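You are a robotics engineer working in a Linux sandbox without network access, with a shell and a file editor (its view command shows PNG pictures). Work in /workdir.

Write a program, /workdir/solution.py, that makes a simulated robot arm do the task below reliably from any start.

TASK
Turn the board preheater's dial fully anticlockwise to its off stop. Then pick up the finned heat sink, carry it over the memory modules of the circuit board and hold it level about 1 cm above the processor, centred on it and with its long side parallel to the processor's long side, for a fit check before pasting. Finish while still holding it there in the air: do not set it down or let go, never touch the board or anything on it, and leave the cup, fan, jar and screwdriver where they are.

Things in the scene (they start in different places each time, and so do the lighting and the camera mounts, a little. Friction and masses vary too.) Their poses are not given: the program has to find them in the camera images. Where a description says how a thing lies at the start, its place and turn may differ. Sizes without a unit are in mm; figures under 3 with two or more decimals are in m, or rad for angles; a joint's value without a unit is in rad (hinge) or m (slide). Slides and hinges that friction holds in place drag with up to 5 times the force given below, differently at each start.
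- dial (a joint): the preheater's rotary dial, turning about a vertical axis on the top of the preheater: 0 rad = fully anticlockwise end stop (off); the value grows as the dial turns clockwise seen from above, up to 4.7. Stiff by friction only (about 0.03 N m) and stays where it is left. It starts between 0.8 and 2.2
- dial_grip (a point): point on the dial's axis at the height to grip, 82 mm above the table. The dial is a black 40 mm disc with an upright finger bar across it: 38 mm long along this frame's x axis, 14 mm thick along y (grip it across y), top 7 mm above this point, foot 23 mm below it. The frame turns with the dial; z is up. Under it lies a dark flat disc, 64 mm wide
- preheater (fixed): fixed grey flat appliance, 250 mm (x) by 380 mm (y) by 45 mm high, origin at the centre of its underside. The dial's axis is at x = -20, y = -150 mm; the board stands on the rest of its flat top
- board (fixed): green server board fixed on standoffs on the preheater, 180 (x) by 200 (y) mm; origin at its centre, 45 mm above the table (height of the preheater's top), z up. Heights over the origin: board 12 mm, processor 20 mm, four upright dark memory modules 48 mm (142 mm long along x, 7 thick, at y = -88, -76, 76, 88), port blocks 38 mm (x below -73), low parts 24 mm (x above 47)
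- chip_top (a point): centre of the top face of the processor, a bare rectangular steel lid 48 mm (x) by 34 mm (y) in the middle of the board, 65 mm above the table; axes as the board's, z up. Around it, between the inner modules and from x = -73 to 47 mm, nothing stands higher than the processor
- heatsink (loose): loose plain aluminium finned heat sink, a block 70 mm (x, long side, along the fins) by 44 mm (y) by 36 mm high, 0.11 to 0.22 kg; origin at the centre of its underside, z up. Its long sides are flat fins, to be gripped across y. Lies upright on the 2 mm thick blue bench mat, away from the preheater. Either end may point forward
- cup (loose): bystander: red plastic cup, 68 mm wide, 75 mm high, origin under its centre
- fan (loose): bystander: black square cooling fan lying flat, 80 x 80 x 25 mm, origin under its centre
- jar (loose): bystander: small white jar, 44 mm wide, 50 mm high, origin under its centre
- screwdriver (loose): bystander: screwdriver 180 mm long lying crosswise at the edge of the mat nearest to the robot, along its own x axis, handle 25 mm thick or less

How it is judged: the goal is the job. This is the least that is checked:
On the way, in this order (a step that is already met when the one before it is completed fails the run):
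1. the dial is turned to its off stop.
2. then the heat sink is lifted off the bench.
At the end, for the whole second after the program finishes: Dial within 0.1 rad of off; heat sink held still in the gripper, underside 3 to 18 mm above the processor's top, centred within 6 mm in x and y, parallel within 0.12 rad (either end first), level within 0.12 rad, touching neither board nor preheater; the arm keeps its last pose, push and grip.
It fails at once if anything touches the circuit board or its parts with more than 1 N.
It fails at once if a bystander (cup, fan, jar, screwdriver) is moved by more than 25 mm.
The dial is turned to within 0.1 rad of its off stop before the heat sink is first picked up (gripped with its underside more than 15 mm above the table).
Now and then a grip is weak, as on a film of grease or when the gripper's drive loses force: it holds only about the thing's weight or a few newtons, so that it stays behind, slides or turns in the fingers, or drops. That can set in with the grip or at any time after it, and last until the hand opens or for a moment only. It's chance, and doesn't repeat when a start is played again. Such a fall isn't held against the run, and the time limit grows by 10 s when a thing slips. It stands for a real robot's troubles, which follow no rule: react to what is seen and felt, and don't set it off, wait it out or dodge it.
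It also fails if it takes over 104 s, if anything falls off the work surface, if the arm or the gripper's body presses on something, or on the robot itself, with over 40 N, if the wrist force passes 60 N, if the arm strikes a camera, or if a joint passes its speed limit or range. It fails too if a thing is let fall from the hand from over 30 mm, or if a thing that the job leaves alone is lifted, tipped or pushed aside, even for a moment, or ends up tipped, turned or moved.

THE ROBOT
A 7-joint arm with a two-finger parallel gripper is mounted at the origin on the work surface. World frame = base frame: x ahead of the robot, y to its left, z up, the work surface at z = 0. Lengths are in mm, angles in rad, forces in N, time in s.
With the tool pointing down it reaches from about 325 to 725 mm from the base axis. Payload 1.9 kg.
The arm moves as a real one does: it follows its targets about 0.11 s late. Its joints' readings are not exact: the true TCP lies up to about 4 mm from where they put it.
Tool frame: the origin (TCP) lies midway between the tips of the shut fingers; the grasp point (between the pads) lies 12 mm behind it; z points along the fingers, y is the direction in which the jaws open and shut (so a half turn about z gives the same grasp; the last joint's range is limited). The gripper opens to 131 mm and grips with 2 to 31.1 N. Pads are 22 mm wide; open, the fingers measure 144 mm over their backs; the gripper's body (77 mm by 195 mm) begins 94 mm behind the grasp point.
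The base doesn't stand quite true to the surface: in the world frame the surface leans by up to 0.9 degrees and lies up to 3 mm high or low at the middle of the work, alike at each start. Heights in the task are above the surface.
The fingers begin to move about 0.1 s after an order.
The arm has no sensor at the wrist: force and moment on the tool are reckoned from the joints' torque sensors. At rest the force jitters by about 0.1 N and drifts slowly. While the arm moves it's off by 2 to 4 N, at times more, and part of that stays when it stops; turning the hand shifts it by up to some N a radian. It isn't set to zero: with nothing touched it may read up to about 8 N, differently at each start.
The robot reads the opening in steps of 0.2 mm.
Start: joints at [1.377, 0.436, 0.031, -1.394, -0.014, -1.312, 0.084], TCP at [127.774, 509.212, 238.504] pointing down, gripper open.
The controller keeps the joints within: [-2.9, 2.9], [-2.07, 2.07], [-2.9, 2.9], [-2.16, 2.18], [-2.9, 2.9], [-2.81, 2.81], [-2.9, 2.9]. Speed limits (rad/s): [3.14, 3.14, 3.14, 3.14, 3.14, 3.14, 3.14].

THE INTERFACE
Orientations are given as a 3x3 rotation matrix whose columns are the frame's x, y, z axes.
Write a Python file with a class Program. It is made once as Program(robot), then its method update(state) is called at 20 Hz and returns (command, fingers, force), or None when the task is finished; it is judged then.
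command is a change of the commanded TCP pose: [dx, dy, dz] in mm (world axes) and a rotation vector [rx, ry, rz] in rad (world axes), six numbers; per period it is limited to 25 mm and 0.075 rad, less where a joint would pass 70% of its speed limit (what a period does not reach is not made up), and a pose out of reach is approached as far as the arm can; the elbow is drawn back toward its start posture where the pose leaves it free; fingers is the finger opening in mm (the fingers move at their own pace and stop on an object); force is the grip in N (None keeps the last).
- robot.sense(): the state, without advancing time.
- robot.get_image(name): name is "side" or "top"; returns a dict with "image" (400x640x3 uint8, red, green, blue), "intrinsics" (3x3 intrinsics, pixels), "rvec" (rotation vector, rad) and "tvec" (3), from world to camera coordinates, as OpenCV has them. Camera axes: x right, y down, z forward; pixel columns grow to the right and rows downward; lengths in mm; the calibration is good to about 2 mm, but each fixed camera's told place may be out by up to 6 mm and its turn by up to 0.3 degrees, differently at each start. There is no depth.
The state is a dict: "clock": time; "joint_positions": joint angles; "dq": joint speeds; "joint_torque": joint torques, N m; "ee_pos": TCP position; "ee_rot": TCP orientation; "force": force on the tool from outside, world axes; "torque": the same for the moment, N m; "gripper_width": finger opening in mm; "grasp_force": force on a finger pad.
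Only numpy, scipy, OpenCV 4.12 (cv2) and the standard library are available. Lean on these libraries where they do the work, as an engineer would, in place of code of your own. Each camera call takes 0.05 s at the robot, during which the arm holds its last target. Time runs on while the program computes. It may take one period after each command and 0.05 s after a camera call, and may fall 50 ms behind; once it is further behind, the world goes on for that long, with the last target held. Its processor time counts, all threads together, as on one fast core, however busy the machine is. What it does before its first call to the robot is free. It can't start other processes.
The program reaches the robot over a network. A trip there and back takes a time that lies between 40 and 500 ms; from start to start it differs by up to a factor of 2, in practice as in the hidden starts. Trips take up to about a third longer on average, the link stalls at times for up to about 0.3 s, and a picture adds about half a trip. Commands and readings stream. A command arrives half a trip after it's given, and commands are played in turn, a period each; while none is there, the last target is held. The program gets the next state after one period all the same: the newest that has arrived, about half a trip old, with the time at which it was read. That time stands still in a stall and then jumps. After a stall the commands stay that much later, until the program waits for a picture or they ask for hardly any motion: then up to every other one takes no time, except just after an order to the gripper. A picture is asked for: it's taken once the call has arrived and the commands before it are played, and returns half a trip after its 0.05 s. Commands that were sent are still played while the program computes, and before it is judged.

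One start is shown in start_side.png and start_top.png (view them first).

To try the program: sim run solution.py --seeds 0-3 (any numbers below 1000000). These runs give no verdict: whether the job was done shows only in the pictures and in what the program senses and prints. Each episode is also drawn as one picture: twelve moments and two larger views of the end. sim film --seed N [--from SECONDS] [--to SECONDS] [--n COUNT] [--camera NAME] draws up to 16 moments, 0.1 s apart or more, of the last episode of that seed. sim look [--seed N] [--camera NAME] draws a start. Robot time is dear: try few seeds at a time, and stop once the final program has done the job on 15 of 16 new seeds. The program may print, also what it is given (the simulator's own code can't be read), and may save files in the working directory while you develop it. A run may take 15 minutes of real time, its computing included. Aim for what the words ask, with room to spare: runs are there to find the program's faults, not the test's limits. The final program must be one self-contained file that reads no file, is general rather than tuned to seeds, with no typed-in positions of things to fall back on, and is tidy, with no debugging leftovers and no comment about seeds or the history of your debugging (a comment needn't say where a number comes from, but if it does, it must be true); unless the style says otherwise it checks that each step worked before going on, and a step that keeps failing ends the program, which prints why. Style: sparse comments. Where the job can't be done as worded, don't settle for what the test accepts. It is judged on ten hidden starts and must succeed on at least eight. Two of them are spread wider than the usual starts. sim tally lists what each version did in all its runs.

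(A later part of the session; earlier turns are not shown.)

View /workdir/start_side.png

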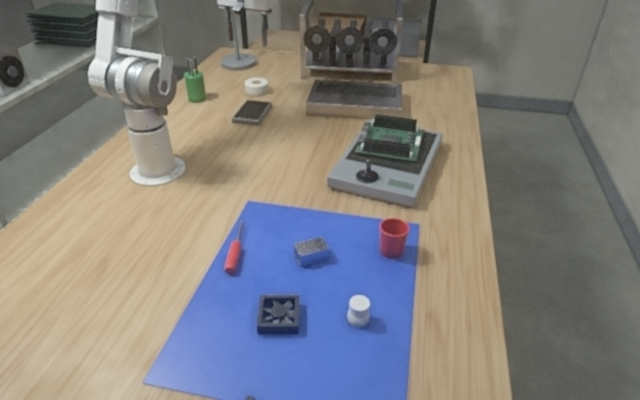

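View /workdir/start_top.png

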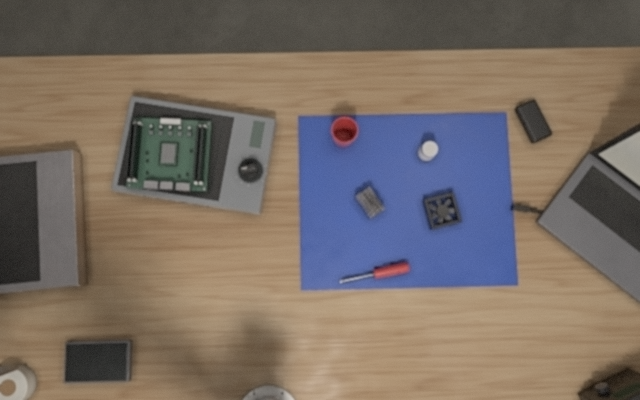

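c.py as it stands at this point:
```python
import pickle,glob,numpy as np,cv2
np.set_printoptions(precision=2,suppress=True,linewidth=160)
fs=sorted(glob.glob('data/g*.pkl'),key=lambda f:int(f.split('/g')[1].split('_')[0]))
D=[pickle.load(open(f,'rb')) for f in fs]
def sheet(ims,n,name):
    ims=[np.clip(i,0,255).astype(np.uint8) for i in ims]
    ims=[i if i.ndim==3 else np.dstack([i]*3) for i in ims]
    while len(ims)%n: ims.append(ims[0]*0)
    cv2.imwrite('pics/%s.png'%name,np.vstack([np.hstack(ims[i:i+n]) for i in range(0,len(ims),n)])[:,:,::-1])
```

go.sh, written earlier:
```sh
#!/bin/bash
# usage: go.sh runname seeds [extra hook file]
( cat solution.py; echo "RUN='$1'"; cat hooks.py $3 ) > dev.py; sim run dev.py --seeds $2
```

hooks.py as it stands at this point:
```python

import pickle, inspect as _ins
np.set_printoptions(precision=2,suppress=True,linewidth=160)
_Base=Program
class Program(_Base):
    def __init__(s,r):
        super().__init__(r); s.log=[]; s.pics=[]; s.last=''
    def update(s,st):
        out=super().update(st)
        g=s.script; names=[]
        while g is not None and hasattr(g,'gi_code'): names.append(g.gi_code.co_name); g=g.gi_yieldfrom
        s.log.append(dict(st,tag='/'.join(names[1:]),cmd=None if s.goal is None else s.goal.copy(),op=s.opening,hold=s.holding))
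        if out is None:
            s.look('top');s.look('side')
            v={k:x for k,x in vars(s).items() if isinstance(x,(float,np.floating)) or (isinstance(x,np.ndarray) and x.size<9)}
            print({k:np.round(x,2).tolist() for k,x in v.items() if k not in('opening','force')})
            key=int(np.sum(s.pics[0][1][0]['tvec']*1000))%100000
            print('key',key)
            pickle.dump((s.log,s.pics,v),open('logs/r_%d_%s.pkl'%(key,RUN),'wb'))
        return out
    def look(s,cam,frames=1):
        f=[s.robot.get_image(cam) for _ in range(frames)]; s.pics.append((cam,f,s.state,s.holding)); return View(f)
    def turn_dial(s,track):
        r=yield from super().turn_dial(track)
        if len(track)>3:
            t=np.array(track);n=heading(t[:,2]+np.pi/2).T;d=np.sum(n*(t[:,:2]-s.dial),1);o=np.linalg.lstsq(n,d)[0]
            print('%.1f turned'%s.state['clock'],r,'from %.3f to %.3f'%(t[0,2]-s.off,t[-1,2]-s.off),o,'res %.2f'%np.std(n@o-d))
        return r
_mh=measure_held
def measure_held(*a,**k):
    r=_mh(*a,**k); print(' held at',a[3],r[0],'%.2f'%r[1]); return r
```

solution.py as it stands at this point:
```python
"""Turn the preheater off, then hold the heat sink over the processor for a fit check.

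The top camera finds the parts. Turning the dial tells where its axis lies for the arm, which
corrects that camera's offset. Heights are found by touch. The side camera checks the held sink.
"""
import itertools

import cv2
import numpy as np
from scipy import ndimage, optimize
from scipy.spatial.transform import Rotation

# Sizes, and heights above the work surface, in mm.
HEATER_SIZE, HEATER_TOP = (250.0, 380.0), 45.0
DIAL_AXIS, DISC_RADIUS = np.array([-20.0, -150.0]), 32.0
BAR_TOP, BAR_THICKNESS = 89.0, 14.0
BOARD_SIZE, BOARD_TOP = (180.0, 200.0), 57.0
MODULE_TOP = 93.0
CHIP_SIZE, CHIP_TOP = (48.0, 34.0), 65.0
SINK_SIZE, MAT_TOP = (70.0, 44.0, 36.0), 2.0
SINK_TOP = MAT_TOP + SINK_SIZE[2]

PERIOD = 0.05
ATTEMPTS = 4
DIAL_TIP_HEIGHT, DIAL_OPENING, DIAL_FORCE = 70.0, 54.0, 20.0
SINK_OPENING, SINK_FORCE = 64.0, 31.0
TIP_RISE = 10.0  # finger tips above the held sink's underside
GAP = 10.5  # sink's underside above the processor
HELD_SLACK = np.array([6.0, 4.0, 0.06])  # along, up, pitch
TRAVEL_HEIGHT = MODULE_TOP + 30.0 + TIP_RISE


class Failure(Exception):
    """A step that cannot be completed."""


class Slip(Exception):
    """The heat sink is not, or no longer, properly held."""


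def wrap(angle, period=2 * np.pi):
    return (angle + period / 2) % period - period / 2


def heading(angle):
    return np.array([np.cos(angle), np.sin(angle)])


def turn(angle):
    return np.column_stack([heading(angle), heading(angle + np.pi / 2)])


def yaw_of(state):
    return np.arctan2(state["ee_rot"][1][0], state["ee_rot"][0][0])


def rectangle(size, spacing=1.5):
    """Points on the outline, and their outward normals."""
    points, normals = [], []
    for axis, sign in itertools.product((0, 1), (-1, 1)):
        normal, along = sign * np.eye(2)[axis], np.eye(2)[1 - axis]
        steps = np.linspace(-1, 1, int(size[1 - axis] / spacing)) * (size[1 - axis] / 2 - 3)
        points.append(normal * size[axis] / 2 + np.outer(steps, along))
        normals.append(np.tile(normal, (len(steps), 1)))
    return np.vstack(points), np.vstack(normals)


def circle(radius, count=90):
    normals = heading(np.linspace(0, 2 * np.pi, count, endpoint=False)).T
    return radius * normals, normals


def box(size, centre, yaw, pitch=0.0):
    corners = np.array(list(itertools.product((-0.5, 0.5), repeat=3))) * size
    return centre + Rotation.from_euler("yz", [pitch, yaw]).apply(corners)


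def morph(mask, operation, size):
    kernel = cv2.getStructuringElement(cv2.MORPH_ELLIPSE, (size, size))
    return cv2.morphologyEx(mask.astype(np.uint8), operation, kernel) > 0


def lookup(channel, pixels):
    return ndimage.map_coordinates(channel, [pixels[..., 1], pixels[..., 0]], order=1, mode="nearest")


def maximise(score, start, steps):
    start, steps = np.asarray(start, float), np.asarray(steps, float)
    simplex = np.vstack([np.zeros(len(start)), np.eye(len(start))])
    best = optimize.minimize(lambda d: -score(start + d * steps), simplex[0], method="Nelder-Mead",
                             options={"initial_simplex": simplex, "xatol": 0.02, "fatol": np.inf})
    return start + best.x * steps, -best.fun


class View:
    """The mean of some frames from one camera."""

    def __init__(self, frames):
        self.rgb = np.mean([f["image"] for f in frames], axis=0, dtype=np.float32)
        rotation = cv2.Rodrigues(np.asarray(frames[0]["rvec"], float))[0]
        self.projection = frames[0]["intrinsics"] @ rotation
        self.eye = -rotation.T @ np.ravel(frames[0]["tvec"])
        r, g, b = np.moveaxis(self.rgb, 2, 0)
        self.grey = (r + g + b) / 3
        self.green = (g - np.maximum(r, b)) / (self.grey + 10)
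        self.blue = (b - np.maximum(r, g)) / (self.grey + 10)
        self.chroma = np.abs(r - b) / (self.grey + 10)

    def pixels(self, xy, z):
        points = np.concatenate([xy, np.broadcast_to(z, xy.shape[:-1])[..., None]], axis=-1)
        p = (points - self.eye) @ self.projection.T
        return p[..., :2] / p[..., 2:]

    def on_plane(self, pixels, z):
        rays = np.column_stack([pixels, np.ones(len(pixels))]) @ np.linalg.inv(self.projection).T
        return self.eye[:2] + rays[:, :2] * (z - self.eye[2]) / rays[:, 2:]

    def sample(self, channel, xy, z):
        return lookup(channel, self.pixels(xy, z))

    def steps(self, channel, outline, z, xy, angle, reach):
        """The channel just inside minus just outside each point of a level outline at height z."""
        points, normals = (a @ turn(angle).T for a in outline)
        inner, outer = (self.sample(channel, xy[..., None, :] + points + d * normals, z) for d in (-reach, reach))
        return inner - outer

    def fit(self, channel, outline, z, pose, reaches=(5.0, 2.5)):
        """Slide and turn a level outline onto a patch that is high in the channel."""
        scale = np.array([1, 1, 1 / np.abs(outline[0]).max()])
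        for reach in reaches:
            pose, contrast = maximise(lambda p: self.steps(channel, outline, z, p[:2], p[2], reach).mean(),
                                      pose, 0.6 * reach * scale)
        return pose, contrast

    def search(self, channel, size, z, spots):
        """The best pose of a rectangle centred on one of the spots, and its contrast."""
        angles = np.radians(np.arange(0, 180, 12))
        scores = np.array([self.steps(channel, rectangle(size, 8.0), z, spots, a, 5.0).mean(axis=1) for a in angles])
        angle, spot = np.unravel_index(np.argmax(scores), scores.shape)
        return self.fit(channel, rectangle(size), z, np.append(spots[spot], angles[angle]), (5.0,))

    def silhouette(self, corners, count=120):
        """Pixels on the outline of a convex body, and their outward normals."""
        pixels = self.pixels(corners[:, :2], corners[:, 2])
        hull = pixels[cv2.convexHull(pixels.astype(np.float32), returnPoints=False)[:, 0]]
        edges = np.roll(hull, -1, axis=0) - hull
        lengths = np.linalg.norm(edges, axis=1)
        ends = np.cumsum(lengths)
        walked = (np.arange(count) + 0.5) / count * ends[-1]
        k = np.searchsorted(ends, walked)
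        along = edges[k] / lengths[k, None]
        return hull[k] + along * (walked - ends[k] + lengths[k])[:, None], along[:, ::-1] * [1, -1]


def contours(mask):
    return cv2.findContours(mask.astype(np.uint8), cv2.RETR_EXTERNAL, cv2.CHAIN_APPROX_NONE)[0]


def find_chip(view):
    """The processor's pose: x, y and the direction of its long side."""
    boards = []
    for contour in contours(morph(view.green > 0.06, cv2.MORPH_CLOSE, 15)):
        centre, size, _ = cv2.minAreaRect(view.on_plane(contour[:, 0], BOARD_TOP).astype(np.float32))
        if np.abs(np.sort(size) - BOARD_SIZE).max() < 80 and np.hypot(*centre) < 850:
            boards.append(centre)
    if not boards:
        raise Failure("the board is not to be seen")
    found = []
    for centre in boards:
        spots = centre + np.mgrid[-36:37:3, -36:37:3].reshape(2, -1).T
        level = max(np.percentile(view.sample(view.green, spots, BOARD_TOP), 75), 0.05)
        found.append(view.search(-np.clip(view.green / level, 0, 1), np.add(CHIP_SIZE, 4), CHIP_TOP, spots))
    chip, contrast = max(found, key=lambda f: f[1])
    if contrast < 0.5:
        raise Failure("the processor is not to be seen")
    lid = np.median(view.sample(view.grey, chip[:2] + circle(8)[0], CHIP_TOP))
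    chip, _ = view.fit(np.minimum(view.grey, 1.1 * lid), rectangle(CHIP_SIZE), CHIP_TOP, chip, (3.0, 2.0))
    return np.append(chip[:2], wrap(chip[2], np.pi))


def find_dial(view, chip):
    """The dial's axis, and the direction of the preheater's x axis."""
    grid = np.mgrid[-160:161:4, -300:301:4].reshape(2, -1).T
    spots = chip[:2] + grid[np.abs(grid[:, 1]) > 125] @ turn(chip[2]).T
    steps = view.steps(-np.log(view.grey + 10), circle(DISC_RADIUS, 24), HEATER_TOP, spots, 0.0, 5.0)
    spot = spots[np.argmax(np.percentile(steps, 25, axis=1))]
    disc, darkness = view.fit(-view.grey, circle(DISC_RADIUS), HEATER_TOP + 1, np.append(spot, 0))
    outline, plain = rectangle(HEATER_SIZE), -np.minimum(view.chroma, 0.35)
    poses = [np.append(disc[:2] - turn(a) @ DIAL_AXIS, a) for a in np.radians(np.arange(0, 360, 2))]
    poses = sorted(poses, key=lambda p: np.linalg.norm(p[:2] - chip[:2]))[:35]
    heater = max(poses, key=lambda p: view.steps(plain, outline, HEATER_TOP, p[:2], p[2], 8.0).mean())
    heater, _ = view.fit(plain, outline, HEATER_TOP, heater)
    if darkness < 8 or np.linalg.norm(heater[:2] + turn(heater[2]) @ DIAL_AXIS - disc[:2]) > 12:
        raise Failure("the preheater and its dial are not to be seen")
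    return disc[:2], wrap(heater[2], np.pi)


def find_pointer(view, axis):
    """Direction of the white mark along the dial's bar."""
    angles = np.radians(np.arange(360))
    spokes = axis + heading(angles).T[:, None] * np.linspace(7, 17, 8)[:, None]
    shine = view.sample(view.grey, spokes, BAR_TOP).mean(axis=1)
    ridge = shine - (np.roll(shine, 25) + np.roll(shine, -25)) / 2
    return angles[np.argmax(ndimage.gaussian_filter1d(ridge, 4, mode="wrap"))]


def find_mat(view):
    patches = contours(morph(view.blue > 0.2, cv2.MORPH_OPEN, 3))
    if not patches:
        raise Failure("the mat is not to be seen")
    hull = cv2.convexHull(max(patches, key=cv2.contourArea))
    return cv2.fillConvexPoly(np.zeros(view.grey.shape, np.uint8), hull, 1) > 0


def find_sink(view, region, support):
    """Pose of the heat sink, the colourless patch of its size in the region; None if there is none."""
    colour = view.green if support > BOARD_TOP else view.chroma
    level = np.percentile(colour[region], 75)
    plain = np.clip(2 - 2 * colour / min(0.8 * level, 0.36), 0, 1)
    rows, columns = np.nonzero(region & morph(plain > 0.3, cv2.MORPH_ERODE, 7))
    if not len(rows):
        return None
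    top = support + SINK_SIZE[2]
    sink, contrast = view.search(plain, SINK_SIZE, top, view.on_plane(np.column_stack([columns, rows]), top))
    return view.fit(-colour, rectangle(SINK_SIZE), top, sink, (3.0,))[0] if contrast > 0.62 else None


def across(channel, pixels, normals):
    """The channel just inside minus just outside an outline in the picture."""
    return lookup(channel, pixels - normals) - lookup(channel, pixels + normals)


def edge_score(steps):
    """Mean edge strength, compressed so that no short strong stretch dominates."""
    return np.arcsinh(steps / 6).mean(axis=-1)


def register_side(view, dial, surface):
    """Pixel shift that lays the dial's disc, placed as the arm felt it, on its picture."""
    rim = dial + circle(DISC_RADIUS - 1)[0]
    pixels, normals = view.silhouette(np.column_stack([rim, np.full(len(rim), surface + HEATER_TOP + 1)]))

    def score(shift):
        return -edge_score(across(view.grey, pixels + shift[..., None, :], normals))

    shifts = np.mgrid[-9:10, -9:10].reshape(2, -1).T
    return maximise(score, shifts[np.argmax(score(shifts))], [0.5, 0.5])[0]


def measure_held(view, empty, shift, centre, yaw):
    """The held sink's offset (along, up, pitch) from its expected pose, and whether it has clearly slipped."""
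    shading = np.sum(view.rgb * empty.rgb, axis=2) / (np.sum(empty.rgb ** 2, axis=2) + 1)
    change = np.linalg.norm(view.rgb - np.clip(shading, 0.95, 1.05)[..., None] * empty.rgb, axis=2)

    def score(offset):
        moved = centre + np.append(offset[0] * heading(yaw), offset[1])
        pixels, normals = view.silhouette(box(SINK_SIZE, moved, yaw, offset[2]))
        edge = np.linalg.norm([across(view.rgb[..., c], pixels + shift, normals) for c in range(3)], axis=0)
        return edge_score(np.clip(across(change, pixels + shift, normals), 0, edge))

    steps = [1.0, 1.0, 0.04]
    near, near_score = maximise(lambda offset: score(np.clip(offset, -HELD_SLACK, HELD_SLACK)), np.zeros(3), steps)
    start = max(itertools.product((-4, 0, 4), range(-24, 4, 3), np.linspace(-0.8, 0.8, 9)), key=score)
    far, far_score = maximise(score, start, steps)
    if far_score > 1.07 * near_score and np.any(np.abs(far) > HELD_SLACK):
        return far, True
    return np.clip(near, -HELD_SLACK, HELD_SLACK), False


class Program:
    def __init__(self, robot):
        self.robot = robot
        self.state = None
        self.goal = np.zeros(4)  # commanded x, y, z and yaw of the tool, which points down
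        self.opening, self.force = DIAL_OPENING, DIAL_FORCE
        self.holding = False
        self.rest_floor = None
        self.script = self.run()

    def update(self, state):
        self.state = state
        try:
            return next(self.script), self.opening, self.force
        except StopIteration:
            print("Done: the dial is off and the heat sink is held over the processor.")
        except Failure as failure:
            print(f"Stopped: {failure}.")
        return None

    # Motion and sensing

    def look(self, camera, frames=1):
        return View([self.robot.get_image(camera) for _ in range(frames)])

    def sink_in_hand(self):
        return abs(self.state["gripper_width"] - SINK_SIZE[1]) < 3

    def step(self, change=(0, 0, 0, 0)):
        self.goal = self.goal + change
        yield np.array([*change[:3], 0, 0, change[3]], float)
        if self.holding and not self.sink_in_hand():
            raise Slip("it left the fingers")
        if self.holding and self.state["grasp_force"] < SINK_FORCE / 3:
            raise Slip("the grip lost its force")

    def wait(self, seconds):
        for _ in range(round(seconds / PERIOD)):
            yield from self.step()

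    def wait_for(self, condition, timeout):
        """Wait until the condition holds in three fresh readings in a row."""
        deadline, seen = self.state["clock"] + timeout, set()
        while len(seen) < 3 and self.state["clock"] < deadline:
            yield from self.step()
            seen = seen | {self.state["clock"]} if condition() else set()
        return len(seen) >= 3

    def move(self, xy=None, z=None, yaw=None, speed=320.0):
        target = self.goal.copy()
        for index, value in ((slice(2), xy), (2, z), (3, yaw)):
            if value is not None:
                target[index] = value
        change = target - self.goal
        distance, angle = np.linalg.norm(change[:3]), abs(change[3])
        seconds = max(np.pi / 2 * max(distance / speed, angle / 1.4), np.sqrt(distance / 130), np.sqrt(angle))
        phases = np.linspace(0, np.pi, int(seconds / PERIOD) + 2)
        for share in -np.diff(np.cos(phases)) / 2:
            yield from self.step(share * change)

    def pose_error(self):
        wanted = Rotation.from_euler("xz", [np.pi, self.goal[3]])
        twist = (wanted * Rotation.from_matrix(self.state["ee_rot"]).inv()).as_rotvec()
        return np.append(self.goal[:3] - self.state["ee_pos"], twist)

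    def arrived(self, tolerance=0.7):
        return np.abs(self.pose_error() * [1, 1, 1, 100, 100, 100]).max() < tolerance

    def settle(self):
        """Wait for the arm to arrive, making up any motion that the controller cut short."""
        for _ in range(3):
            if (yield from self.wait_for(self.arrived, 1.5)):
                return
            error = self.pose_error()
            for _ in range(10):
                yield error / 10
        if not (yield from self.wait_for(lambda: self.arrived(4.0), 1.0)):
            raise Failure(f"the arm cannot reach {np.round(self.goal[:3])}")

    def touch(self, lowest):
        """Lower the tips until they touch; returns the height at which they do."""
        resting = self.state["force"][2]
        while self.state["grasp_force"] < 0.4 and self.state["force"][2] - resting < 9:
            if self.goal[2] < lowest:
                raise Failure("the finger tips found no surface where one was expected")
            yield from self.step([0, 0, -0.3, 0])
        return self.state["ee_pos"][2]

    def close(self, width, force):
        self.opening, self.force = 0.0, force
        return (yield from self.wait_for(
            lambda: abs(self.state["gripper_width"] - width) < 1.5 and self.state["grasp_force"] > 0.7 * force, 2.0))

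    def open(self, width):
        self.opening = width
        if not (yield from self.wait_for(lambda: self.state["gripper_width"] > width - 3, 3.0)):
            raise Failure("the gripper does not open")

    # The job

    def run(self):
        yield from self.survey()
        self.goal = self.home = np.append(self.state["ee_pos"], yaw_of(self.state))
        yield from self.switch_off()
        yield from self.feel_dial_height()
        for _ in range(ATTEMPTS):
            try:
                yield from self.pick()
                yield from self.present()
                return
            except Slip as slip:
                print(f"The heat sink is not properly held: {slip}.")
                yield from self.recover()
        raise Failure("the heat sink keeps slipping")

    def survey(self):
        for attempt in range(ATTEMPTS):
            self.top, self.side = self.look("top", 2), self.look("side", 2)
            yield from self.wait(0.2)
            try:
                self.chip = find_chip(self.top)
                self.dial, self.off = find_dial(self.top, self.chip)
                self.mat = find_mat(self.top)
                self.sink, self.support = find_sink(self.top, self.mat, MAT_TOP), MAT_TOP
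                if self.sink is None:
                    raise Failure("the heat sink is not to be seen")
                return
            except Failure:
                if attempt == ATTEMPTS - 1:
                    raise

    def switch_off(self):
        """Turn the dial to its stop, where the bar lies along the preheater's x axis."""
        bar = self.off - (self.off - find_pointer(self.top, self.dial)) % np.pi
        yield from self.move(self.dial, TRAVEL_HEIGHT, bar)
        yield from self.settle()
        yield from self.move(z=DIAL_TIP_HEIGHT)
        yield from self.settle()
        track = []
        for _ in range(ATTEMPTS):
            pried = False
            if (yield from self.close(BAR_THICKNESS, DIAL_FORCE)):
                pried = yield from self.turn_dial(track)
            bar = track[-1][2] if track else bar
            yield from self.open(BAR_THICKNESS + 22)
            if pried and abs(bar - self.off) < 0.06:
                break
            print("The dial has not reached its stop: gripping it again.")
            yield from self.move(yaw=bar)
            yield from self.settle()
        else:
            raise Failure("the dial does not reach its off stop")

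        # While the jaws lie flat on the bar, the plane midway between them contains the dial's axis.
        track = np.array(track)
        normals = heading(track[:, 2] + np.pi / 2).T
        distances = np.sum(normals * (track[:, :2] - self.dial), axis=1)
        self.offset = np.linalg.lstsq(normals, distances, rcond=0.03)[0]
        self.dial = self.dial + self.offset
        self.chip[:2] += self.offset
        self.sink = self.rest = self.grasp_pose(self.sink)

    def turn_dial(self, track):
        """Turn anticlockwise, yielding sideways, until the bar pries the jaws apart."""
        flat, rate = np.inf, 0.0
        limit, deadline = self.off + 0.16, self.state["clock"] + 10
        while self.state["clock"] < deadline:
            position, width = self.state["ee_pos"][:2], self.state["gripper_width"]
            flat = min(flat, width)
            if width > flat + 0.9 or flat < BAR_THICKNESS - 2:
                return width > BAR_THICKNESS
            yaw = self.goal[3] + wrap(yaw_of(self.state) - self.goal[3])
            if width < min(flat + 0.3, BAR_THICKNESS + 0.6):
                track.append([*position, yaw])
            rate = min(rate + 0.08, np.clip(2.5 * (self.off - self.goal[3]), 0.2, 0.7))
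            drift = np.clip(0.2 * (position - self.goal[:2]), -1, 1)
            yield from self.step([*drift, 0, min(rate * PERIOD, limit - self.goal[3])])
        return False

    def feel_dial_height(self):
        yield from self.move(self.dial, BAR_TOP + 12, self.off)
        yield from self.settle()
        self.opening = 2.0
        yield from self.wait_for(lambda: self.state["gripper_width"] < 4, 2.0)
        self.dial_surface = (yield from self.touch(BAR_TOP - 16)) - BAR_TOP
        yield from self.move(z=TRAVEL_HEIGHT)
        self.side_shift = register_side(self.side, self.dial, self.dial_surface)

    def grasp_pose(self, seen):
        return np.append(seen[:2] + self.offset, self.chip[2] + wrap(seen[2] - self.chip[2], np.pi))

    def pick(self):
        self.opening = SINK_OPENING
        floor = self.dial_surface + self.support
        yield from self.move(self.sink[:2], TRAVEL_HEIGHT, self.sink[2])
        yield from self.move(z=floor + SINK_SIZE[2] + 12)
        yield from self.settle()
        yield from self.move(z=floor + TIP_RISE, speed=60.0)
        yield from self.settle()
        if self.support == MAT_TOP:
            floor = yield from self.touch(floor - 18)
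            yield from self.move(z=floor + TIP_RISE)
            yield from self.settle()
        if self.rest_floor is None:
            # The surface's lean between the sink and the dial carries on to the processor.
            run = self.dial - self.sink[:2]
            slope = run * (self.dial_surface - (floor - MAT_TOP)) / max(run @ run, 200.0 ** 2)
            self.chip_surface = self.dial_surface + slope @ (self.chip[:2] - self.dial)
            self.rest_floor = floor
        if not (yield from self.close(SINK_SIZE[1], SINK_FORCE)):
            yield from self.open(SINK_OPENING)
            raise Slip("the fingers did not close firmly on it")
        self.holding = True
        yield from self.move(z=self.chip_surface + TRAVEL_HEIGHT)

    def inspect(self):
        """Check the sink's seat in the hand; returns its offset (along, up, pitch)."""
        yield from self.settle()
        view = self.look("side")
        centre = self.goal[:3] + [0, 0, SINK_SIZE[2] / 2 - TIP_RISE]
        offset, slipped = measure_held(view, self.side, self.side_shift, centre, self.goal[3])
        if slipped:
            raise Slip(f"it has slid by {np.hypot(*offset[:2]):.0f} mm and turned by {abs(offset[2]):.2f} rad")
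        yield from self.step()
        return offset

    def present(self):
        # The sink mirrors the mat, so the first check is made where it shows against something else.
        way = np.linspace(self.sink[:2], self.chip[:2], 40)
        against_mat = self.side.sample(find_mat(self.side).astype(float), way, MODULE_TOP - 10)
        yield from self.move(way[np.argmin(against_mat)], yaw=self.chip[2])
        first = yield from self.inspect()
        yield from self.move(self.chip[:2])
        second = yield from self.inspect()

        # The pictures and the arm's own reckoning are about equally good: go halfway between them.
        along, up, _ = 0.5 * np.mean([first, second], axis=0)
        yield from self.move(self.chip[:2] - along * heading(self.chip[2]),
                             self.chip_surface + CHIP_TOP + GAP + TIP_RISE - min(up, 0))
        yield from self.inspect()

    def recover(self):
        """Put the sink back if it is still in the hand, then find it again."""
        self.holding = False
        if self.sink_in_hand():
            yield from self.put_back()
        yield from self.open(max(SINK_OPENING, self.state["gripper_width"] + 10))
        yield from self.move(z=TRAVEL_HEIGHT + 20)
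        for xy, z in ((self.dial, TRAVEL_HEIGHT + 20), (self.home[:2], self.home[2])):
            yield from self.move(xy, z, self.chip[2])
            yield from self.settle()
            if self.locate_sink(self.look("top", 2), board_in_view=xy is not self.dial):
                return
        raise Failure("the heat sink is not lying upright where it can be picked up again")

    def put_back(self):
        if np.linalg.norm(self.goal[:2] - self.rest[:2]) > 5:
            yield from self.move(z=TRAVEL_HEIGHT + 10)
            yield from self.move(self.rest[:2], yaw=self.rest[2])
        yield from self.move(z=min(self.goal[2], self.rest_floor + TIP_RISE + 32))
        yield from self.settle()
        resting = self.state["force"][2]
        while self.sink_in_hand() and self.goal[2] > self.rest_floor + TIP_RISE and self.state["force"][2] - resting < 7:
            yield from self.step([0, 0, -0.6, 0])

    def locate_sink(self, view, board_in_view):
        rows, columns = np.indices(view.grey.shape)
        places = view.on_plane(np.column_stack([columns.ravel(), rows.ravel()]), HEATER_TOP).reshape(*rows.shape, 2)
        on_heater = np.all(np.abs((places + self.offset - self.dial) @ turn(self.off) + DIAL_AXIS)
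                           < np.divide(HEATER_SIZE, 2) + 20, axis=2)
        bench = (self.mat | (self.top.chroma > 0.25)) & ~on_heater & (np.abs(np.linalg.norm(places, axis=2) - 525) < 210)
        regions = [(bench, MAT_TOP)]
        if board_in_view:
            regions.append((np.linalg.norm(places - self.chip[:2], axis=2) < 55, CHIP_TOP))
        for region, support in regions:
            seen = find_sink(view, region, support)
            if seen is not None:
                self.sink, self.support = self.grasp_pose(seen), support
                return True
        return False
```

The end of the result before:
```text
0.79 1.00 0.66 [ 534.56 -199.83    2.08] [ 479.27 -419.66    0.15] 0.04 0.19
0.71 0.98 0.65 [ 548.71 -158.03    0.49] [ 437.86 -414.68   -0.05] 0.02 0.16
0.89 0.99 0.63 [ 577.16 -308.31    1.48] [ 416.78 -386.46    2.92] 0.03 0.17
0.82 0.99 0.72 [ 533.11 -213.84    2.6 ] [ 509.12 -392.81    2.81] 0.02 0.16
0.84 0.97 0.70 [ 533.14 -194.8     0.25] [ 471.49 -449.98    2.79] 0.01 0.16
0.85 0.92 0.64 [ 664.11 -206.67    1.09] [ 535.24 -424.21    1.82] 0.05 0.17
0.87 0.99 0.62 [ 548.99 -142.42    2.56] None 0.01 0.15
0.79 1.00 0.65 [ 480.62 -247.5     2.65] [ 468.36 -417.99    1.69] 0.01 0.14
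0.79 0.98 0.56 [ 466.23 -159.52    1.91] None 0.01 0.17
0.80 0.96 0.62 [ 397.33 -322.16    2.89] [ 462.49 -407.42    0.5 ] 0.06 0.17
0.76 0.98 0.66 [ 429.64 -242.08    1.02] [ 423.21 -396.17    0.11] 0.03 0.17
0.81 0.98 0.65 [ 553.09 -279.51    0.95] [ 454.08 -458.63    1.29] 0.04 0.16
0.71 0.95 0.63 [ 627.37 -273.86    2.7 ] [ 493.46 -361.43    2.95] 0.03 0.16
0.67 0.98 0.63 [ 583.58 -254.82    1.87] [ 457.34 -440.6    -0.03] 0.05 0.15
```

```bash
cd /workdir; sed -i 's/contrast > 0.62/contrast > 0.78/; s/if contrast < 0.5:/if contrast < 0.4:/' solution.py; sed -i "s/r\[0\],'%.2f'%r\[1\]/r/" hooks.py; ./go.sh b 4-5 | grep -v drawn
```

```text
seed 4: ran (53.86 s, 0.57 s of it while the program computed)
  peaks (forces smoothed over 0.04 s; joint_speed as a share of its limit): {'wrist_N': 13.8, 'joint_speed': 0.48}
  printed:
    13.5 turned True from -1.336 to 0.030 [5.95 0.8 ] res 0.03
    The heat sink is not properly held: the grip lost its force.
     held at [ 662.69 -176.06  141.39] (array([-0.56, -0.86,  0.04]), False)
     held at [581.67 185.33 141.39] (array([-0.49, -2.06,  0.06]), False)
     held at [581.93 185.26  94.62] (array([ 1.35,  0.79, -0.04]), False)
    Done: the dial is off and the heat sink is held over the processor.
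    {'goal': [581.93, 185.26, 86.62, -0.3], 'rest_floor': 1.64, 'chip': [581.67, 185.33, -0.3], 'dial': [518.38, 2.46], 'off': -0.21, 'sink': [669.44, -206.18, 1.07], 'support': 2.0, 'home': [125.9, 506.52, 231.56, 1.33], 'offset': [5.95, 0.8], 'rest': [670.06, -205.79, 1.09], 'dial_surface': 0.17, 'side_shift': [-2.61, -0.47], 'chip_surface': 0.39}
    key 84998
seed 5: ran (37.8 s, 0.17 s of it while the program computed)
  peaks (forces smoothed over 0.04 s; joint_speed as a share of its limit): {'wrist_N': 11.42, 'joint_speed': 0.39}
  printed:
    14.7 turned True from -2.021 to 0.030 [2.96 0.  ] res 0.03
     held at [ 538.37 -176.79  140.55] (array([0.98, 1.35, 0.03]), False)
     held at [580.01 154.62 140.55] (array([ 0.77, -0.91,  0.05]), False)
     held at [579.59 154.71  93.05] (array([0.93, 3.29, 0.04]), False)
    Done: the dial is off and the heat sink is held over the processor.
    {'goal': [579.59, 154.71, 85.05, -0.21], 'rest_floor': 2.59, 'chip': [580.01, 154.62, -0.21], 'dial': [553.41, -37.01], 'off': -0.11, 'sink': [536.12, -194.71, 0.25], 'support': 2.0, 'home': [125.89, 506.51, 231.54, 1.33], 'offset': [2.96, 0.0], 'rest': [536.12, -194.71, 0.25], 'dial_surface': -0.0, 'side_shift': [-1.93, -0.43], 'chip_surface': -0.45}
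    key 64262
2 run
```

```bash
cd /workdir; cat > l.py <<'E'
from c import *
import sys
log,pics,V=pickle.load(open('logs/r_%s.pkl'%sys.argv[1],'rb'))
if len(sys.argv)==2:
    last=None
    for s in log:
        if s['tag']!=last: print('%.2f'%s['clock'],s['tag'],s['ee_pos'],'%.1f %.1f'%(s['gripper_width'],s['grasp_force']))
        last=s['tag']
else:
    for s in [s for s in log if float(sys.argv[2])<=s['clock']<=float(sys.argv[3])][::int(sys.argv[4])]: print('%.2f'%s['clock'],s['tag'],'%.1f'%s['cmd'][2],s['ee_pos'],s['force'],'%.2f %.2f'%(s['gripper_width'],s['grasp_force']))
E
python3 l.py 84998_b; python3 l.py 84998_b 25 33 2
```

```text
0.00 survey/wait/step [125.86 506.51 231.5 ] 131.3 0.0
1.77 switch_off/move/step [125.9  506.52 231.56] 131.3 0.0
5.16 switch_off/settle/wait_for/step [487.71  39.9  146.29] 53.9 0.0
6.67 switch_off/settle [514.31   4.29 139.98] 53.9 0.0
7.17 switch_off/settle/wait_for/step [514.35   4.29 139.93] 53.9 0.0
7.76 switch_off/move/step [512.35   1.65 132.99] 53.9 0.0
8.45 switch_off/settle/wait_for/step [513.34   1.67 126.75] 53.9 0.0
9.11 switch_off/close/wait_for/step [512.68   1.61  69.99] 53.9 0.0
10.01 switch_off/turn_dial/turn_dial/step [518.35   1.74  70.31] 14.2 19.8
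13.49 switch_off/open/wait_for/step [519.7    2.17  70.3 ] 14.9 21.5
14.32 feel_dial_height/move/step [517.99   1.86  69.23] 35.9 0.0
14.78 feel_dial_height/settle/wait_for/step [519.32   2.23  69.91] 36.1 0.0
15.46 feel_dial_height/wait_for/step [518.2    2.62 100.66] 36.1 0.0
16.36 feel_dial_height/touch/step [518.39   2.54 100.97] 2.2 0.0
18.89 feel_dial_height/move/step [518.42   2.52  89.17] 2.0 0.6
19.55 pick/move/step [518.39   2.53  89.17] 2.0 0.7
21.86 pick/settle/wait_for/step [ 670.27 -205.92  113.26] 63.9 0.0
22.46 pick/move/step [ 669.86 -205.65   50.35] 63.9 0.0
23.46 pick/settle/wait_for/step [ 670.18 -205.7    33.55] 63.9 0.0
24.06 pick/touch/step [ 669.83 -205.64   12.12] 63.9 0.0
26.36 pick/move/step [ 670.06 -205.73    1.64] 63.9 1.0
26.71 pick/settle/wait_for/step [ 670.1  -205.75    1.55] 63.9 3.7
27.50 pick/close/wait_for/step [ 670.06 -205.7    11.32] 63.9 0.0
28.16 pick/move/step [ 670.09 -205.72   11.72] 43.9 30.9
28.30 recover/put_back/move/step [ 670.05 -205.69   11.75] 43.9 9.6
28.35 recover/put_back/settle/wait_for/step [ 670.05 -205.69   11.75] 43.9 9.0
28.84 recover/put_back/step [ 670.63 -206.02   18.63] 43.9 8.9
29.47 recover/open/wait_for/step [ 670.31 -205.77   16.54] 43.9 8.9
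30.11 recover/move/step [ 669.82 -205.64   10.7 ] 63.7 0.0
32.77 recover/settle/wait_for/step [540.48 -25.43 155.32] 63.9 0.0
33.45 pick/move/step [518.51   2.44 153.32] 63.9 0.0
37.17 pick/settle/wait_for/step [ 669.25 -205.98   89.94] 63.9 0.0
37.63 pick/move/step [ 669.64 -206.15   50.63] 63.9 0.0
38.62 pick/settle/wait_for/step [ 669.53 -206.09   32.56] 63.9 0.0
39.17 pick/touch/step [ 669.37 -206.08   12.24] 63.9 0.0
41.48 pick/move/step [ 669.62 -206.18    1.67] 63.9 0.7
41.81 pick/settle/wait_for/step [ 669.64 -206.19    1.57] 63.9 3.6
42.62 pick/close/wait_for/step [ 669.34 -206.06   11.24] 63.9 0.0
43.28 pick/move/step [ 669.43 -206.1    11.62] 43.9 30.9
44.27 present/move/step [ 670.18 -205.65   93.49] 43.9 30.9
45.83 present/inspect/settle/wait_for/step [ 663.91 -180.23  133.7 ] 43.9 30.9
46.48 present/inspect/step [ 662.7  -175.89  133.38] 43.9 30.9
46.99 present/move/step [ 662.68 -176.05  133.4 ] 43.9 30.9
48.84 present/inspect/settle/wait_for/step [589.91 150.62 135.08] 43.9 30.9
49.48 present/inspect/step [581.91 185.45 133.53] 43.9 30.9
49.98 present/move/step [581.64 185.33 133.14] 43.9 30.9
50.56 present/inspect/settle/wait_for/step [582.01 185.47 118.44] 43.9 30.9
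51.08 present/inspect/step [582.31 185.22  86.81] 43.9 30.9
51.58  [581.92 185.29  86.5 ] 43.9 30.9
25.07 pick/touch/step 5.9 [ 670.05 -205.71    9.32] [-5.14  0.56 -0.6 ] 63.93 0.00
25.15 pick/touch/step 5.3 [ 670.05 -205.71    8.83] [-4.33  1.13 -1.12] 63.93 0.00
25.26 pick/touch/step 4.7 [ 670.06 -205.72    8.18] [-6.29  0.68 -0.36] 63.93 0.00
25.36 pick/touch/step 4.1 [ 670.06 -205.72    7.58] [-5.78 -0.18 -0.26] 63.93 0.00
25.46 pick/touch/step 3.5 [ 670.06 -205.72    6.99] [-4.99 -0.07 -0.83] 63.93 0.00
25.55 pick/touch/step 2.9 [ 670.06 -205.72    6.44] [-5.18  0.3  -0.28] 63.93 0.00
25.67 pick/touch/step 2.3 [ 670.06 -205.72    5.74] [-4.15  1.09 -0.62] 63.93 0.00
25.75 pick/touch/step 1.7 [ 670.06 -205.72    5.24] [-3.91  0.25  0.03] 63.93 0.00
25.86 pick/touch/step 1.1 [ 670.06 -205.72    4.59] [-3.7   0.71  0.95] 63.93 0.00
25.97 pick/touch/step 0.5 [ 670.06 -205.72    3.94] [-4.15  1.82  0.21] 63.93 0.00
26.07 pick/touch/step -0.1 [ 670.06 -205.72    3.34] [-4.25  1.6  -0.32] 63.93 0.00
26.17 pick/touch/step -0.7 [ 670.06 -205.72    2.74] [-3.63  1.29 -0.07] 63.93 0.00
26.26 pick/touch/step -1.3 [ 670.06 -205.72    2.2 ] [-4.    0.41 -1.04] 63.93 0.00
26.36 pick/move/step -1.0 [ 670.06 -205.73    1.64] [-5.48  1.06 -0.33] 63.93 0.96
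26.47 pick/move/step 3.5 [ 670.07 -205.73    1.63] [-6.21  1.48  0.24] 63.93 1.07
26.56 pick/move/step 9.1 [ 670.08 -205.74    1.59] [-6.7   1.57  2.43] 63.93 2.10
26.63 pick/move/step 11.6 [ 670.09 -205.74    1.57] [-7.39  2.06  4.53] 63.93 3.06
26.75 pick/settle/wait_for/step 11.6 [ 670.1  -205.75    1.54] [-8.24  2.59  6.48] 63.93 3.99
26.87 pick/settle/wait_for/step 11.6 [ 670.1  -205.75    1.53] [-8.54  3.06  7.57] 63.93 4.57
26.96 pick/settle/wait_for/step 11.6 [ 670.1  -205.74    1.56] [-8.36  2.55  5.3 ] 63.93 3.52
27.04 pick/settle/wait_for/step 11.6 [ 670.07 -205.66    1.79] [-5.92  1.53 -1.16] 63.93 0.00
27.15 pick/settle/wait_for/step 11.6 [ 669.62 -205.46    6.58] [-3.76  1.14 -0.28] 63.93 0.00
27.27 pick/settle/wait_for/step 11.6 [ 670.73 -206.08   11.34] [-4.6   0.28 -0.9 ] 63.93 0.00
27.37 pick/settle/wait_for/step 11.6 [ 669.99 -205.67   10.92] [-4.56  1.59 -0.69] 63.93 0.00
27.46 pick/settle/wait_for/step 11.6 [ 670.09 -205.67   11.31] [-4.37  0.49 -0.78] 63.93 0.00
27.57 pick/close/wait_for/step 11.6 [ 669.84 -205.66   11.16] [-4.59  0.25 -1.06] 63.93 0.00
27.65 pick/close/wait_for/step 11.6 [ 670.04 -205.7    11.48] [-5.09  0.49 -0.51] 63.93 0.00
27.77 pick/close/wait_for/step 11.6 [ 670.   -205.68   11.46] [-4.94 -0.01 -1.6 ] 63.93 0.00
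27.86 pick/close/wait_for/step 11.6 [ 670.07 -205.73   11.63] [-4.6  -0.   -0.85] 63.93 0.00
27.96 pick/close/wait_for/step 11.6 [ 670.09 -205.73   11.65] [-5.29 -0.01 -0.97] 58.07 0.00
28.06 pick/close/wait_for/step 11.6 [ 670.08 -205.73   11.71] [-5.78  0.3  -0.27] 43.92 30.88
28.16 pick/move/step 12.4 [ 670.09 -205.72   11.72] [-5.89 -0.21 -2.54] 43.92 30.88
28.26 pick/move/step 18.3 [ 670.05 -205.71   11.74] [-5.37 -0.34 -2.76] 43.92 14.23
28.35 recover/put_back/settle/wait_for/step 18.3 [ 670.05 -205.69   11.75] [-5.27 -0.32 -2.66] 43.92 8.96
28.46 recover/put_back/settle/wait_for/step 18.3 [ 670.05 -205.69   11.76] [-5.26 -0.6  -2.68] 43.92 8.88
28.56 recover/put_back/settle/wait_for/step 18.3 [ 669.94 -205.63   11.83] [-5.37 -0.83 -2.2 ] 43.92 8.87
28.65 recover/put_back/settle/wait_for/step 18.3 [ 669.   -205.27   13.5 ] [-5.84  0.89 -1.88] 43.92 8.87
28.76 recover/put_back/settle/wait_for/step 18.3 [ 670.59 -206.02   18.36] [-4.44  1.75 -2.18] 43.92 8.87
28.84 recover/put_back/step 17.7 [ 670.63 -206.02   18.63] [-5.04  0.78 -2.04] 43.92 8.87
28.93 recover/put_back/step 16.5 [ 670.48 -205.96   18.62] [-5.66  0.45 -1.9 ] 43.92 8.87
29.06 recover/put_back/step 15.3 [ 670.35 -205.89   18.62] [-5.12  1.73 -2.04] 43.92 8.87
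29.17 recover/put_back/step 14.1 [ 670.29 -205.86   18.61] [-5.19  1.95 -2.1 ] 43.92 8.87
29.26 recover/put_back/step 12.9 [ 670.26 -205.84   18.61] [-5.34  1.96 -2.8 ] 43.92 8.87
29.33 recover/put_back/step 11.7 [ 670.29 -205.85   18.52] [-5.67  1.93 -1.71] 43.92 8.87
29.47 recover/open/wait_for/step 11.1 [ 670.31 -205.77   16.54] [-6.23  1.5  -1.24] 43.92 8.87
29.55 recover/open/wait_for/step 11.1 [ 670.3  -205.79   15.2 ] [-6.   -0.37 -1.04] 43.92 8.87
29.66 recover/open/wait_for/step 11.1 [ 670.27 -205.83   13.71] [-5.8  -0.84 -1.18] 43.92 8.87
29.76 recover/open/wait_for/step 11.1 [ 670.26 -205.85   12.39] [-5.72 -0.69 -1.08] 43.92 8.87
29.87 recover/open/wait_for/step 11.1 [ 670.18 -205.82   11.22] [-4.31 -0.21 -0.59] 44.65 0.00
29.97 recover/open/wait_for/step 11.1 [ 669.73 -205.51   10.52] [-5.29 -0.78 -1.25] 59.05 0.00
30.05 recover/open/wait_for/step 11.1 [ 669.89 -205.6    10.76] [-5.46  0.1  -0.98] 63.20 0.00
30.16 recover/move/step 14.2 [ 669.73 -205.61   10.58] [-5.45  0.63 -1.12] 63.93 0.00
30.26 recover/move/step 23.4 [ 669.83 -205.64   10.76] [-4.48  0.86 -1.29] 63.93 0.00
30.37 recover/move/step 37.8 [ 669.71 -205.59   10.6 ] [-4.74  1.58 -2.32] 63.93 0.00
30.46 recover/move/step 56.1 [ 669.78 -205.63   10.74] [-4.73  1.69 -2.56] 63.93 0.00
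30.55 recover/move/step 76.7 [ 669.35 -205.4    11.03] [-5.22  2.04 -2.51] 63.93 0.00
30.67 recover/move/step 97.8 [ 668.85 -205.7    18.65] [-3.8   1.84 -3.47] 63.93 0.00
30.75 recover/move/step 117.5 [ 669.54 -206.09   29.95] [-4.69  0.18 -1.73] 63.93 0.00
30.87 recover/move/step 134.1 [ 670.26 -205.41   50.05] [-4.75 -0.53 -3.4 ] 63.93 0.00
30.97 recover/move/step 146.0 [ 670.53 -205.33   70.12] [-6.64  0.68 -3.47] 63.93 0.00
31.06 recover/move/step 152.2 [ 670.72 -205.33   89.57] [-5.13  0.8  -0.84] 63.93 0.00
31.17 recover/move/step 153.0 [ 670.94 -205.16  111.77] [-5.85  0.81 -1.82] 63.93 0.00
31.26 recover/move/step 153.0 [ 671.02 -205.23  128.32] [-5.47  1.25 -1.78] 63.93 0.00
31.36 recover/move/step 153.0 [ 671.06 -205.28  142.46] [-5.95 -0.74 -1.09] 63.93 0.00
31.46 recover/move/step 153.0 [ 670.95 -205.35  150.89] [-5.69 -0.2  -1.23] 63.93 0.00
31.57 recover/move/step 153.0 [ 670.11 -205.31  152.71] [-5.82 -0.69 -1.55] 63.93 0.00
31.65 recover/move/step 153.0 [ 667.87 -204.    152.13] [-4.4  -0.55 -1.3 ] 63.93 0.00
31.76 recover/move/step 153.0 [ 663.07 -197.82  152.2 ] [-4.42  0.94 -1.76] 63.93 0.00
31.86 recover/move/step 153.0 [ 656.23 -187.83  152.57] [-4.81  0.15 -2.38] 63.93 0.00
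31.96 recover/move/step 153.0 [ 646.92 -174.78  152.98] [-4.35  1.22 -1.59] 63.93 0.00
32.06 recover/move/step 153.0 [ 635.67 -158.72  153.43] [-6.26  0.35 -1.72] 63.93 0.00
32.17 recover/move/step 153.0 [ 621.65 -138.89  153.86] [-5.09  0.42 -2.06] 63.93 0.00
32.25 recover/move/step 153.0 [ 609.98 -122.43  154.17] [-3.92  2.72 -3.61] 63.93 0.00
32.36 recover/move/step 153.0 [ 594.21 -100.26  154.51] [-4.24  4.29 -2.12] 63.93 0.00
32.45 recover/move/step 153.0 [580.83 -81.53 154.76] [-4.17  3.81 -1.2 ] 63.93 0.00
32.56 recover/move/step 153.0 [565.6  -60.28 155.  ] [-3.14  3.51 -2.23] 63.93 0.00
32.66 recover/move/step 153.0 [552.67 -42.3  155.17] [-4.37  3.8  -1.62] 63.93 0.00
32.77 recover/settle/wait_for/step 153.0 [540.48 -25.43 155.32] [-3.88  4.07 -1.01] 63.93 0.00
32.87 recover/settle/wait_for/step 153.0 [531.38 -12.87 155.41] [-4.38  4.95 -1.58] 63.93 0.00
32.94 recover/settle/wait_for/step 153.0 [526.14  -5.66 155.47] [-2.24  3.32 -1.98] 63.93 0.00
```

```bash
cd /workdir; python3 - <<'E'
s=open('solution.py').read()
s=s.replace('''                return
            error = self.pose_error()
''','''                return
            yield from self.wait_for(lambda: np.abs(self.state["dq"]).max() < 0.05, 1.0)
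            error = self.pose_error()
''')
s=s.replace('< SINK_FORCE / 3:','< 0.6 * SINK_FORCE:')
s=s.replace('''            yield from self.step([0, 0, -0.6, 0])
''','''            yield from self.step([0, 0, -0.6, 0])
        yield from self.wait(0.2)
''')
s=s.replace('move(z=TRAVEL_HEIGHT + 10)','move(z=TRAVEL_HEIGHT + 20)')
open('solution.py','w').write(s)
import glob,pickle
for f in glob.glob('logs/r_*'):
    log=pickle.load(open(f,'rb'))[0];g=[s['grasp_force'] for s in log if s['hold']];print(f,min(g),max(g))
E
./go.sh c 6-13 | grep -v drawn
```

```text
logs/r_84998_b.pkl 14.22650545835495 30.875959396362305
logs/r_82184_a.pkl 30.96491038799286 30.9698885679245
logs/r_62984_a.pkl 30.9768408536911 30.980690717697144
logs/r_64262_b.pkl 30.889463424682617 30.89240849018097
logs/r_92240_a.pkl 30.99841833114624 31.00025475025177
logs/r_54268_a.pkl 30.958237051963806 30.96650004386902
seed 6: ran (35.92 s, 0.17 s of it while the program computed)
  peaks (forces smoothed over 0.04 s; joint_speed as a share of its limit): {'wrist_N': 13.2, 'joint_speed': 0.35}
  printed:
    13.3 turned True from -0.988 to 0.019 [4.69 1.79] res 0.02
     held at [ 553.65 -140.65  139.45] (array([ 1.92,  0.87, -0.06]), False)
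     held at [677.16 182.89 139.45] (array([ 1.89, -3.5 ,  0.01]), False)
     held at [676.21 183.    92.6 ] (array([ 1.6 , -2.66,  0.03]), False)
    Done: the dial is off and the heat sink is held over the processor.
    {'goal': [676.21, 183.0, 84.6, -0.11], 'rest_floor': 2.31, 'chip': [677.16, 182.89, -0.11], 'dial': [631.53, -13.84], 'off': -0.06, 'sink': [553.65, -140.65, -0.58], 'support': 2.0, 'home': [125.9, 506.52, 231.57, 1.33], 'offset': [4.69, 1.79], 'rest': [553.65, -140.65, -0.58], 'dial_surface': -0.78, 'side_shift': [0.38, -1.16], 'chip_surface': -1.55}
    key 61581
seed 7: ran (38.99 s, 0.17 s of it while the program computed)
  peaks (forces smoothed over 0.04 s; joint_speed as a share of its limit): {'wrist_N': 12.27, 'joint_speed': 0.36}
  printed:
    15.1 turned True from -1.770 to 0.013 [5.22 1.82] res 0.03
     held at [ 516.05 -168.41  139.  ] (array([ 0.97, -1.74,  0.03]), False)
     held at [654.1  184.59 139.  ] (array([ 2.24, -2.57,  0.  ]), False)
     held at [653.29 184.63  92.58] (array([ 1.55, -1.35,  0.04]), False)
    Done: the dial is off and the heat sink is held over the processor.
    {'goal': [653.29, 184.63, 84.58, -0.05], 'rest_floor': 3.31, 'chip': [654.1, 184.59, -0.05], 'dial': [611.92, -16.77], 'off': -0.13, 'sink': [485.85, -245.63, -0.49], 'support': 2.0, 'home': [125.9, 506.52, 231.56, 1.33], 'offset': [5.22, 1.82], 'rest': [485.85, -245.63, -0.49], 'dial_surface': -0.58, 'side_shift': [-2.67, -1.06], 'chip_surface': -2.0}
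    key 52899
seed 8: ran (39.43 s, 0.13 s of it while the program computed)
  peaks (forces smoothed over 0.04 s; joint_speed as a share of its limit): {'wrist_N': 14.4, 'joint_speed': 0.39}
  printed:
    15.1 turned True from -1.640 to 0.028 [0.43 2.46] res 0.01
     held at [ 466.57 -157.13  138.97] (array([2.67, 1.17, 0.  ]), False)
     held at [670.35 172.28 138.97] (array([ 4.5 , -1.08,  0.03]), False)
     held at [668.57 172.07  91.47] (array([ 4.43, -2.9 , -0.02]), False)
    Done: the dial is off and the heat sink is held over the processor.
    {'goal': [668.57, 172.07, 83.47, 0.11], 'rest_floor': 3.09, 'chip': [670.35, 172.28, 0.11], 'dial': [668.08, -23.81], 'off': 0.14, 'sink': [466.57, -157.13, -1.23], 'support': 2.0, 'home': [125.89, 506.52, 231.56, 1.33], 'offset': [0.43, 2.46], 'rest': [466.57, -157.13, -1.23], 'dial_surface': -1.05, 'side_shift': [-1.47, 1.6], 'chip_surface': -2.03}
    key 42170
seed 9: ran (40.03 s, 0.17 s of it while the program computed)
  peaks (forces smoothed over 0.04 s; joint_speed as a share of its limit): {'wrist_N': 14.22, 'joint_speed': 0.38}
  printed:
    15.4 turned True from -2.089 to 0.022 [-4.75 -2.01] res 0.03
     held at [ 436.02 -177.01  139.29] (array([ 0.31,  0.71, -0.01]), False)
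     held at [561.94 249.73 139.29] (array([ 0.13, -1.04,  0.01]), False)
     held at [561.84 249.7   91.87] (array([ 0.05,  1.69, -0.06]), False)
    Done: the dial is off and the heat sink is held over the processor.
    {'goal': [561.84, 249.7, 83.87, 0.24], 'rest_floor': 4.44, 'chip': [561.94, 249.73, 0.24], 'dial': [564.33, 41.84], 'off': 0.13, 'sink': [392.59, -324.17, -0.25], 'support': 2.0, 'home': [125.9, 506.52, 231.56, 1.33], 'offset': [-4.75, -2.01], 'rest': [392.59, -324.17, -0.25], 'dial_surface': -0.4, 'side_shift': [-2.71, -0.48], 'chip_surface': -1.71}
    key 2974
seed 10: ran (37.57 s, 0.21 s of it while the program computed)
  peaks (forces smoothed over 0.04 s; joint_speed as a share of its limit): {'wrist_N': 14.92, 'joint_speed': 0.56}
  printed:
    13.7 turned True from -1.269 to 0.028 [1.64 0.85] res 0.01
     held at [ 457.57 -156.78  139.87] (array([2.71, 3.53, 0.03]), False)
     held at [578.57 229.54 139.87] (array([-2.76, -1.15,  0.02]), False)
     held at [578.58 229.54  92.37] (array([-1.43, -0.89,  0.02]), False)
    Done: the dial is off and the heat sink is held over the processor.
    {'goal': [578.58, 229.54, 84.37, -0.11], 'rest_floor': 3.63, 'chip': [578.57, 229.54, -0.11], 'dial': [525.85, 48.97], 'off': -0.18, 'sink': [431.11, -241.28, 1.02], 'support': 2.0, 'home': [125.89, 506.51, 231.54, 1.33], 'offset': [1.64, 0.85], 'rest': [431.11, -241.28, 1.02], 'dial_surface': -0.08, 'side_shift': [-1.29, -3.0], 'chip_surface': -1.13}
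    key 54316
seed 11: ran (38.33 s, 0.09 s of it while the program computed)
  peaks (forces smoothed over 0.04 s; joint_speed as a share of its limit): {'wrist_N': 10.67, 'joint_speed': 0.52}
  printed:
    15.2 turned True from -2.037 to 0.020 [8.69 0.21] res 0.07
     held at [ 580.66 -175.35  139.41] (array([-2.02,  1.26,  0.01]), False)
     held at [653.98 227.35 139.41] (array([-3.19, -0.79, -0.  ]), False)
     held at [655.22 226.94  91.91] (array([-2.62,  1.74,  0.03]), False)
    Done: the dial is off and the heat sink is held over the processor.
    {'goal': [655.22, 226.94, 83.91, -0.32], 'rest_floor': 2.8, 'chip': [653.98, 227.35, -0.32], 'dial': [598.02, 29.54], 'off': -0.23, 'sink': [561.74, -279.27, 0.95], 'support': 2.0, 'home': [125.91, 506.52, 231.56, 1.33], 'offset': [8.69, 0.21], 'rest': [561.74, -279.27, 0.95], 'dial_surface': -0.65, 'side_shift': [-1.06, -1.23], 'chip_surface': -1.59}
    key 5185
seed 12: ran (105.16 s, 0.53 s of it while the program computed)
  peaks (forces smoothed over 0.04 s; joint_speed as a share of its limit): {'wrist_N': 12.05, 'joint_speed': 0.38}
  printed:
    13.5 turned True from -1.371 to 0.021 [ 2.2  -3.39] res 0.02
     held at [ 600.7  -172.47  141.91] (array([ -2.59, -16.09,   0.68]), True)
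    The heat sink is not properly held: it has slid by 16 mm and turned by 0.68 rad.
     held at [ 602.43 -170.08  141.91] (array([ 3.41, -3.76,  0.58]), True)
    The heat sink is not properly held: it has slid by 5 mm and turned by 0.58 rad.
     held at [ 602.58 -170.18  141.91] (array([ 4.07, -7.16,  0.3 ]), True)
    The heat sink is not properly held: it has slid by 8 mm and turned by 0.30 rad.
     held at [ 602.88 -170.19  141.91] (array([  1.39, -10.36,   0.35]), True)
    The heat sink is not properly held: it has slid by 10 mm and turned by 0.35 rad.
    Stopped: the heat sink keeps slipping.
    {'goal': [457.68, -7.62, 153.0, -0.25], 'rest_floor': 2.32, 'chip': [503.98, 176.59, -0.25], 'dial': [457.68, -7.62], 'off': -0.16, 'sink': [632.06, -274.36, -0.48], 'support': 2.0, 'home': [125.91, 506.52, 231.56, 1.33], 'offset': [2.2, -3.39], 'rest': [629.72, -277.19, -0.45], 'dial_surface': 0.74, 'side_shift': [-3.81, -1.13], 'chip_surface': 0.91}
    key 61908
seed 13: ran (55.44 s, 0.71 s of it while the program computed)
  peaks (forces smoothed over 0.04 s; joint_speed as a share of its limit): {'wrist_N': 11.06, 'joint_speed': 0.37}
  printed:
    15.7 turned True from -2.150 to 0.026 [-1.98 -2.61] res 0.05
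    The heat sink is not properly held: the grip lost its force.
     held at [ 584.61 -174.22  139.46] (array([ 3.35,  2.23, -0.06]), False)
     held at [624.62 257.31 139.46] (array([ 3.88, -1.97,  0.  ]), False)
     held at [622.87 257.73  91.96] (array([3.75, 1.66, 0.06]), False)
    Done: the dial is off and the heat sink is held over the processor.
    {'goal': [622.87, 257.73, 83.96, -0.24], 'rest_floor': 2.64, 'chip': [624.62, 257.31, -0.24], 'dial': [592.92, 51.9], 'off': -0.12, 'sink': [578.73, -237.68, -1.13], 'support': 2.0, 'home': [125.89, 506.51, 231.54, 1.33], 'offset': [-1.98, -2.61], 'rest': [581.55, -257.38, -1.27], 'dial_surface': -0.67, 'side_shift': [-2.28, -0.62], 'chip_surface': -1.54}
    key 2651
8 run
```

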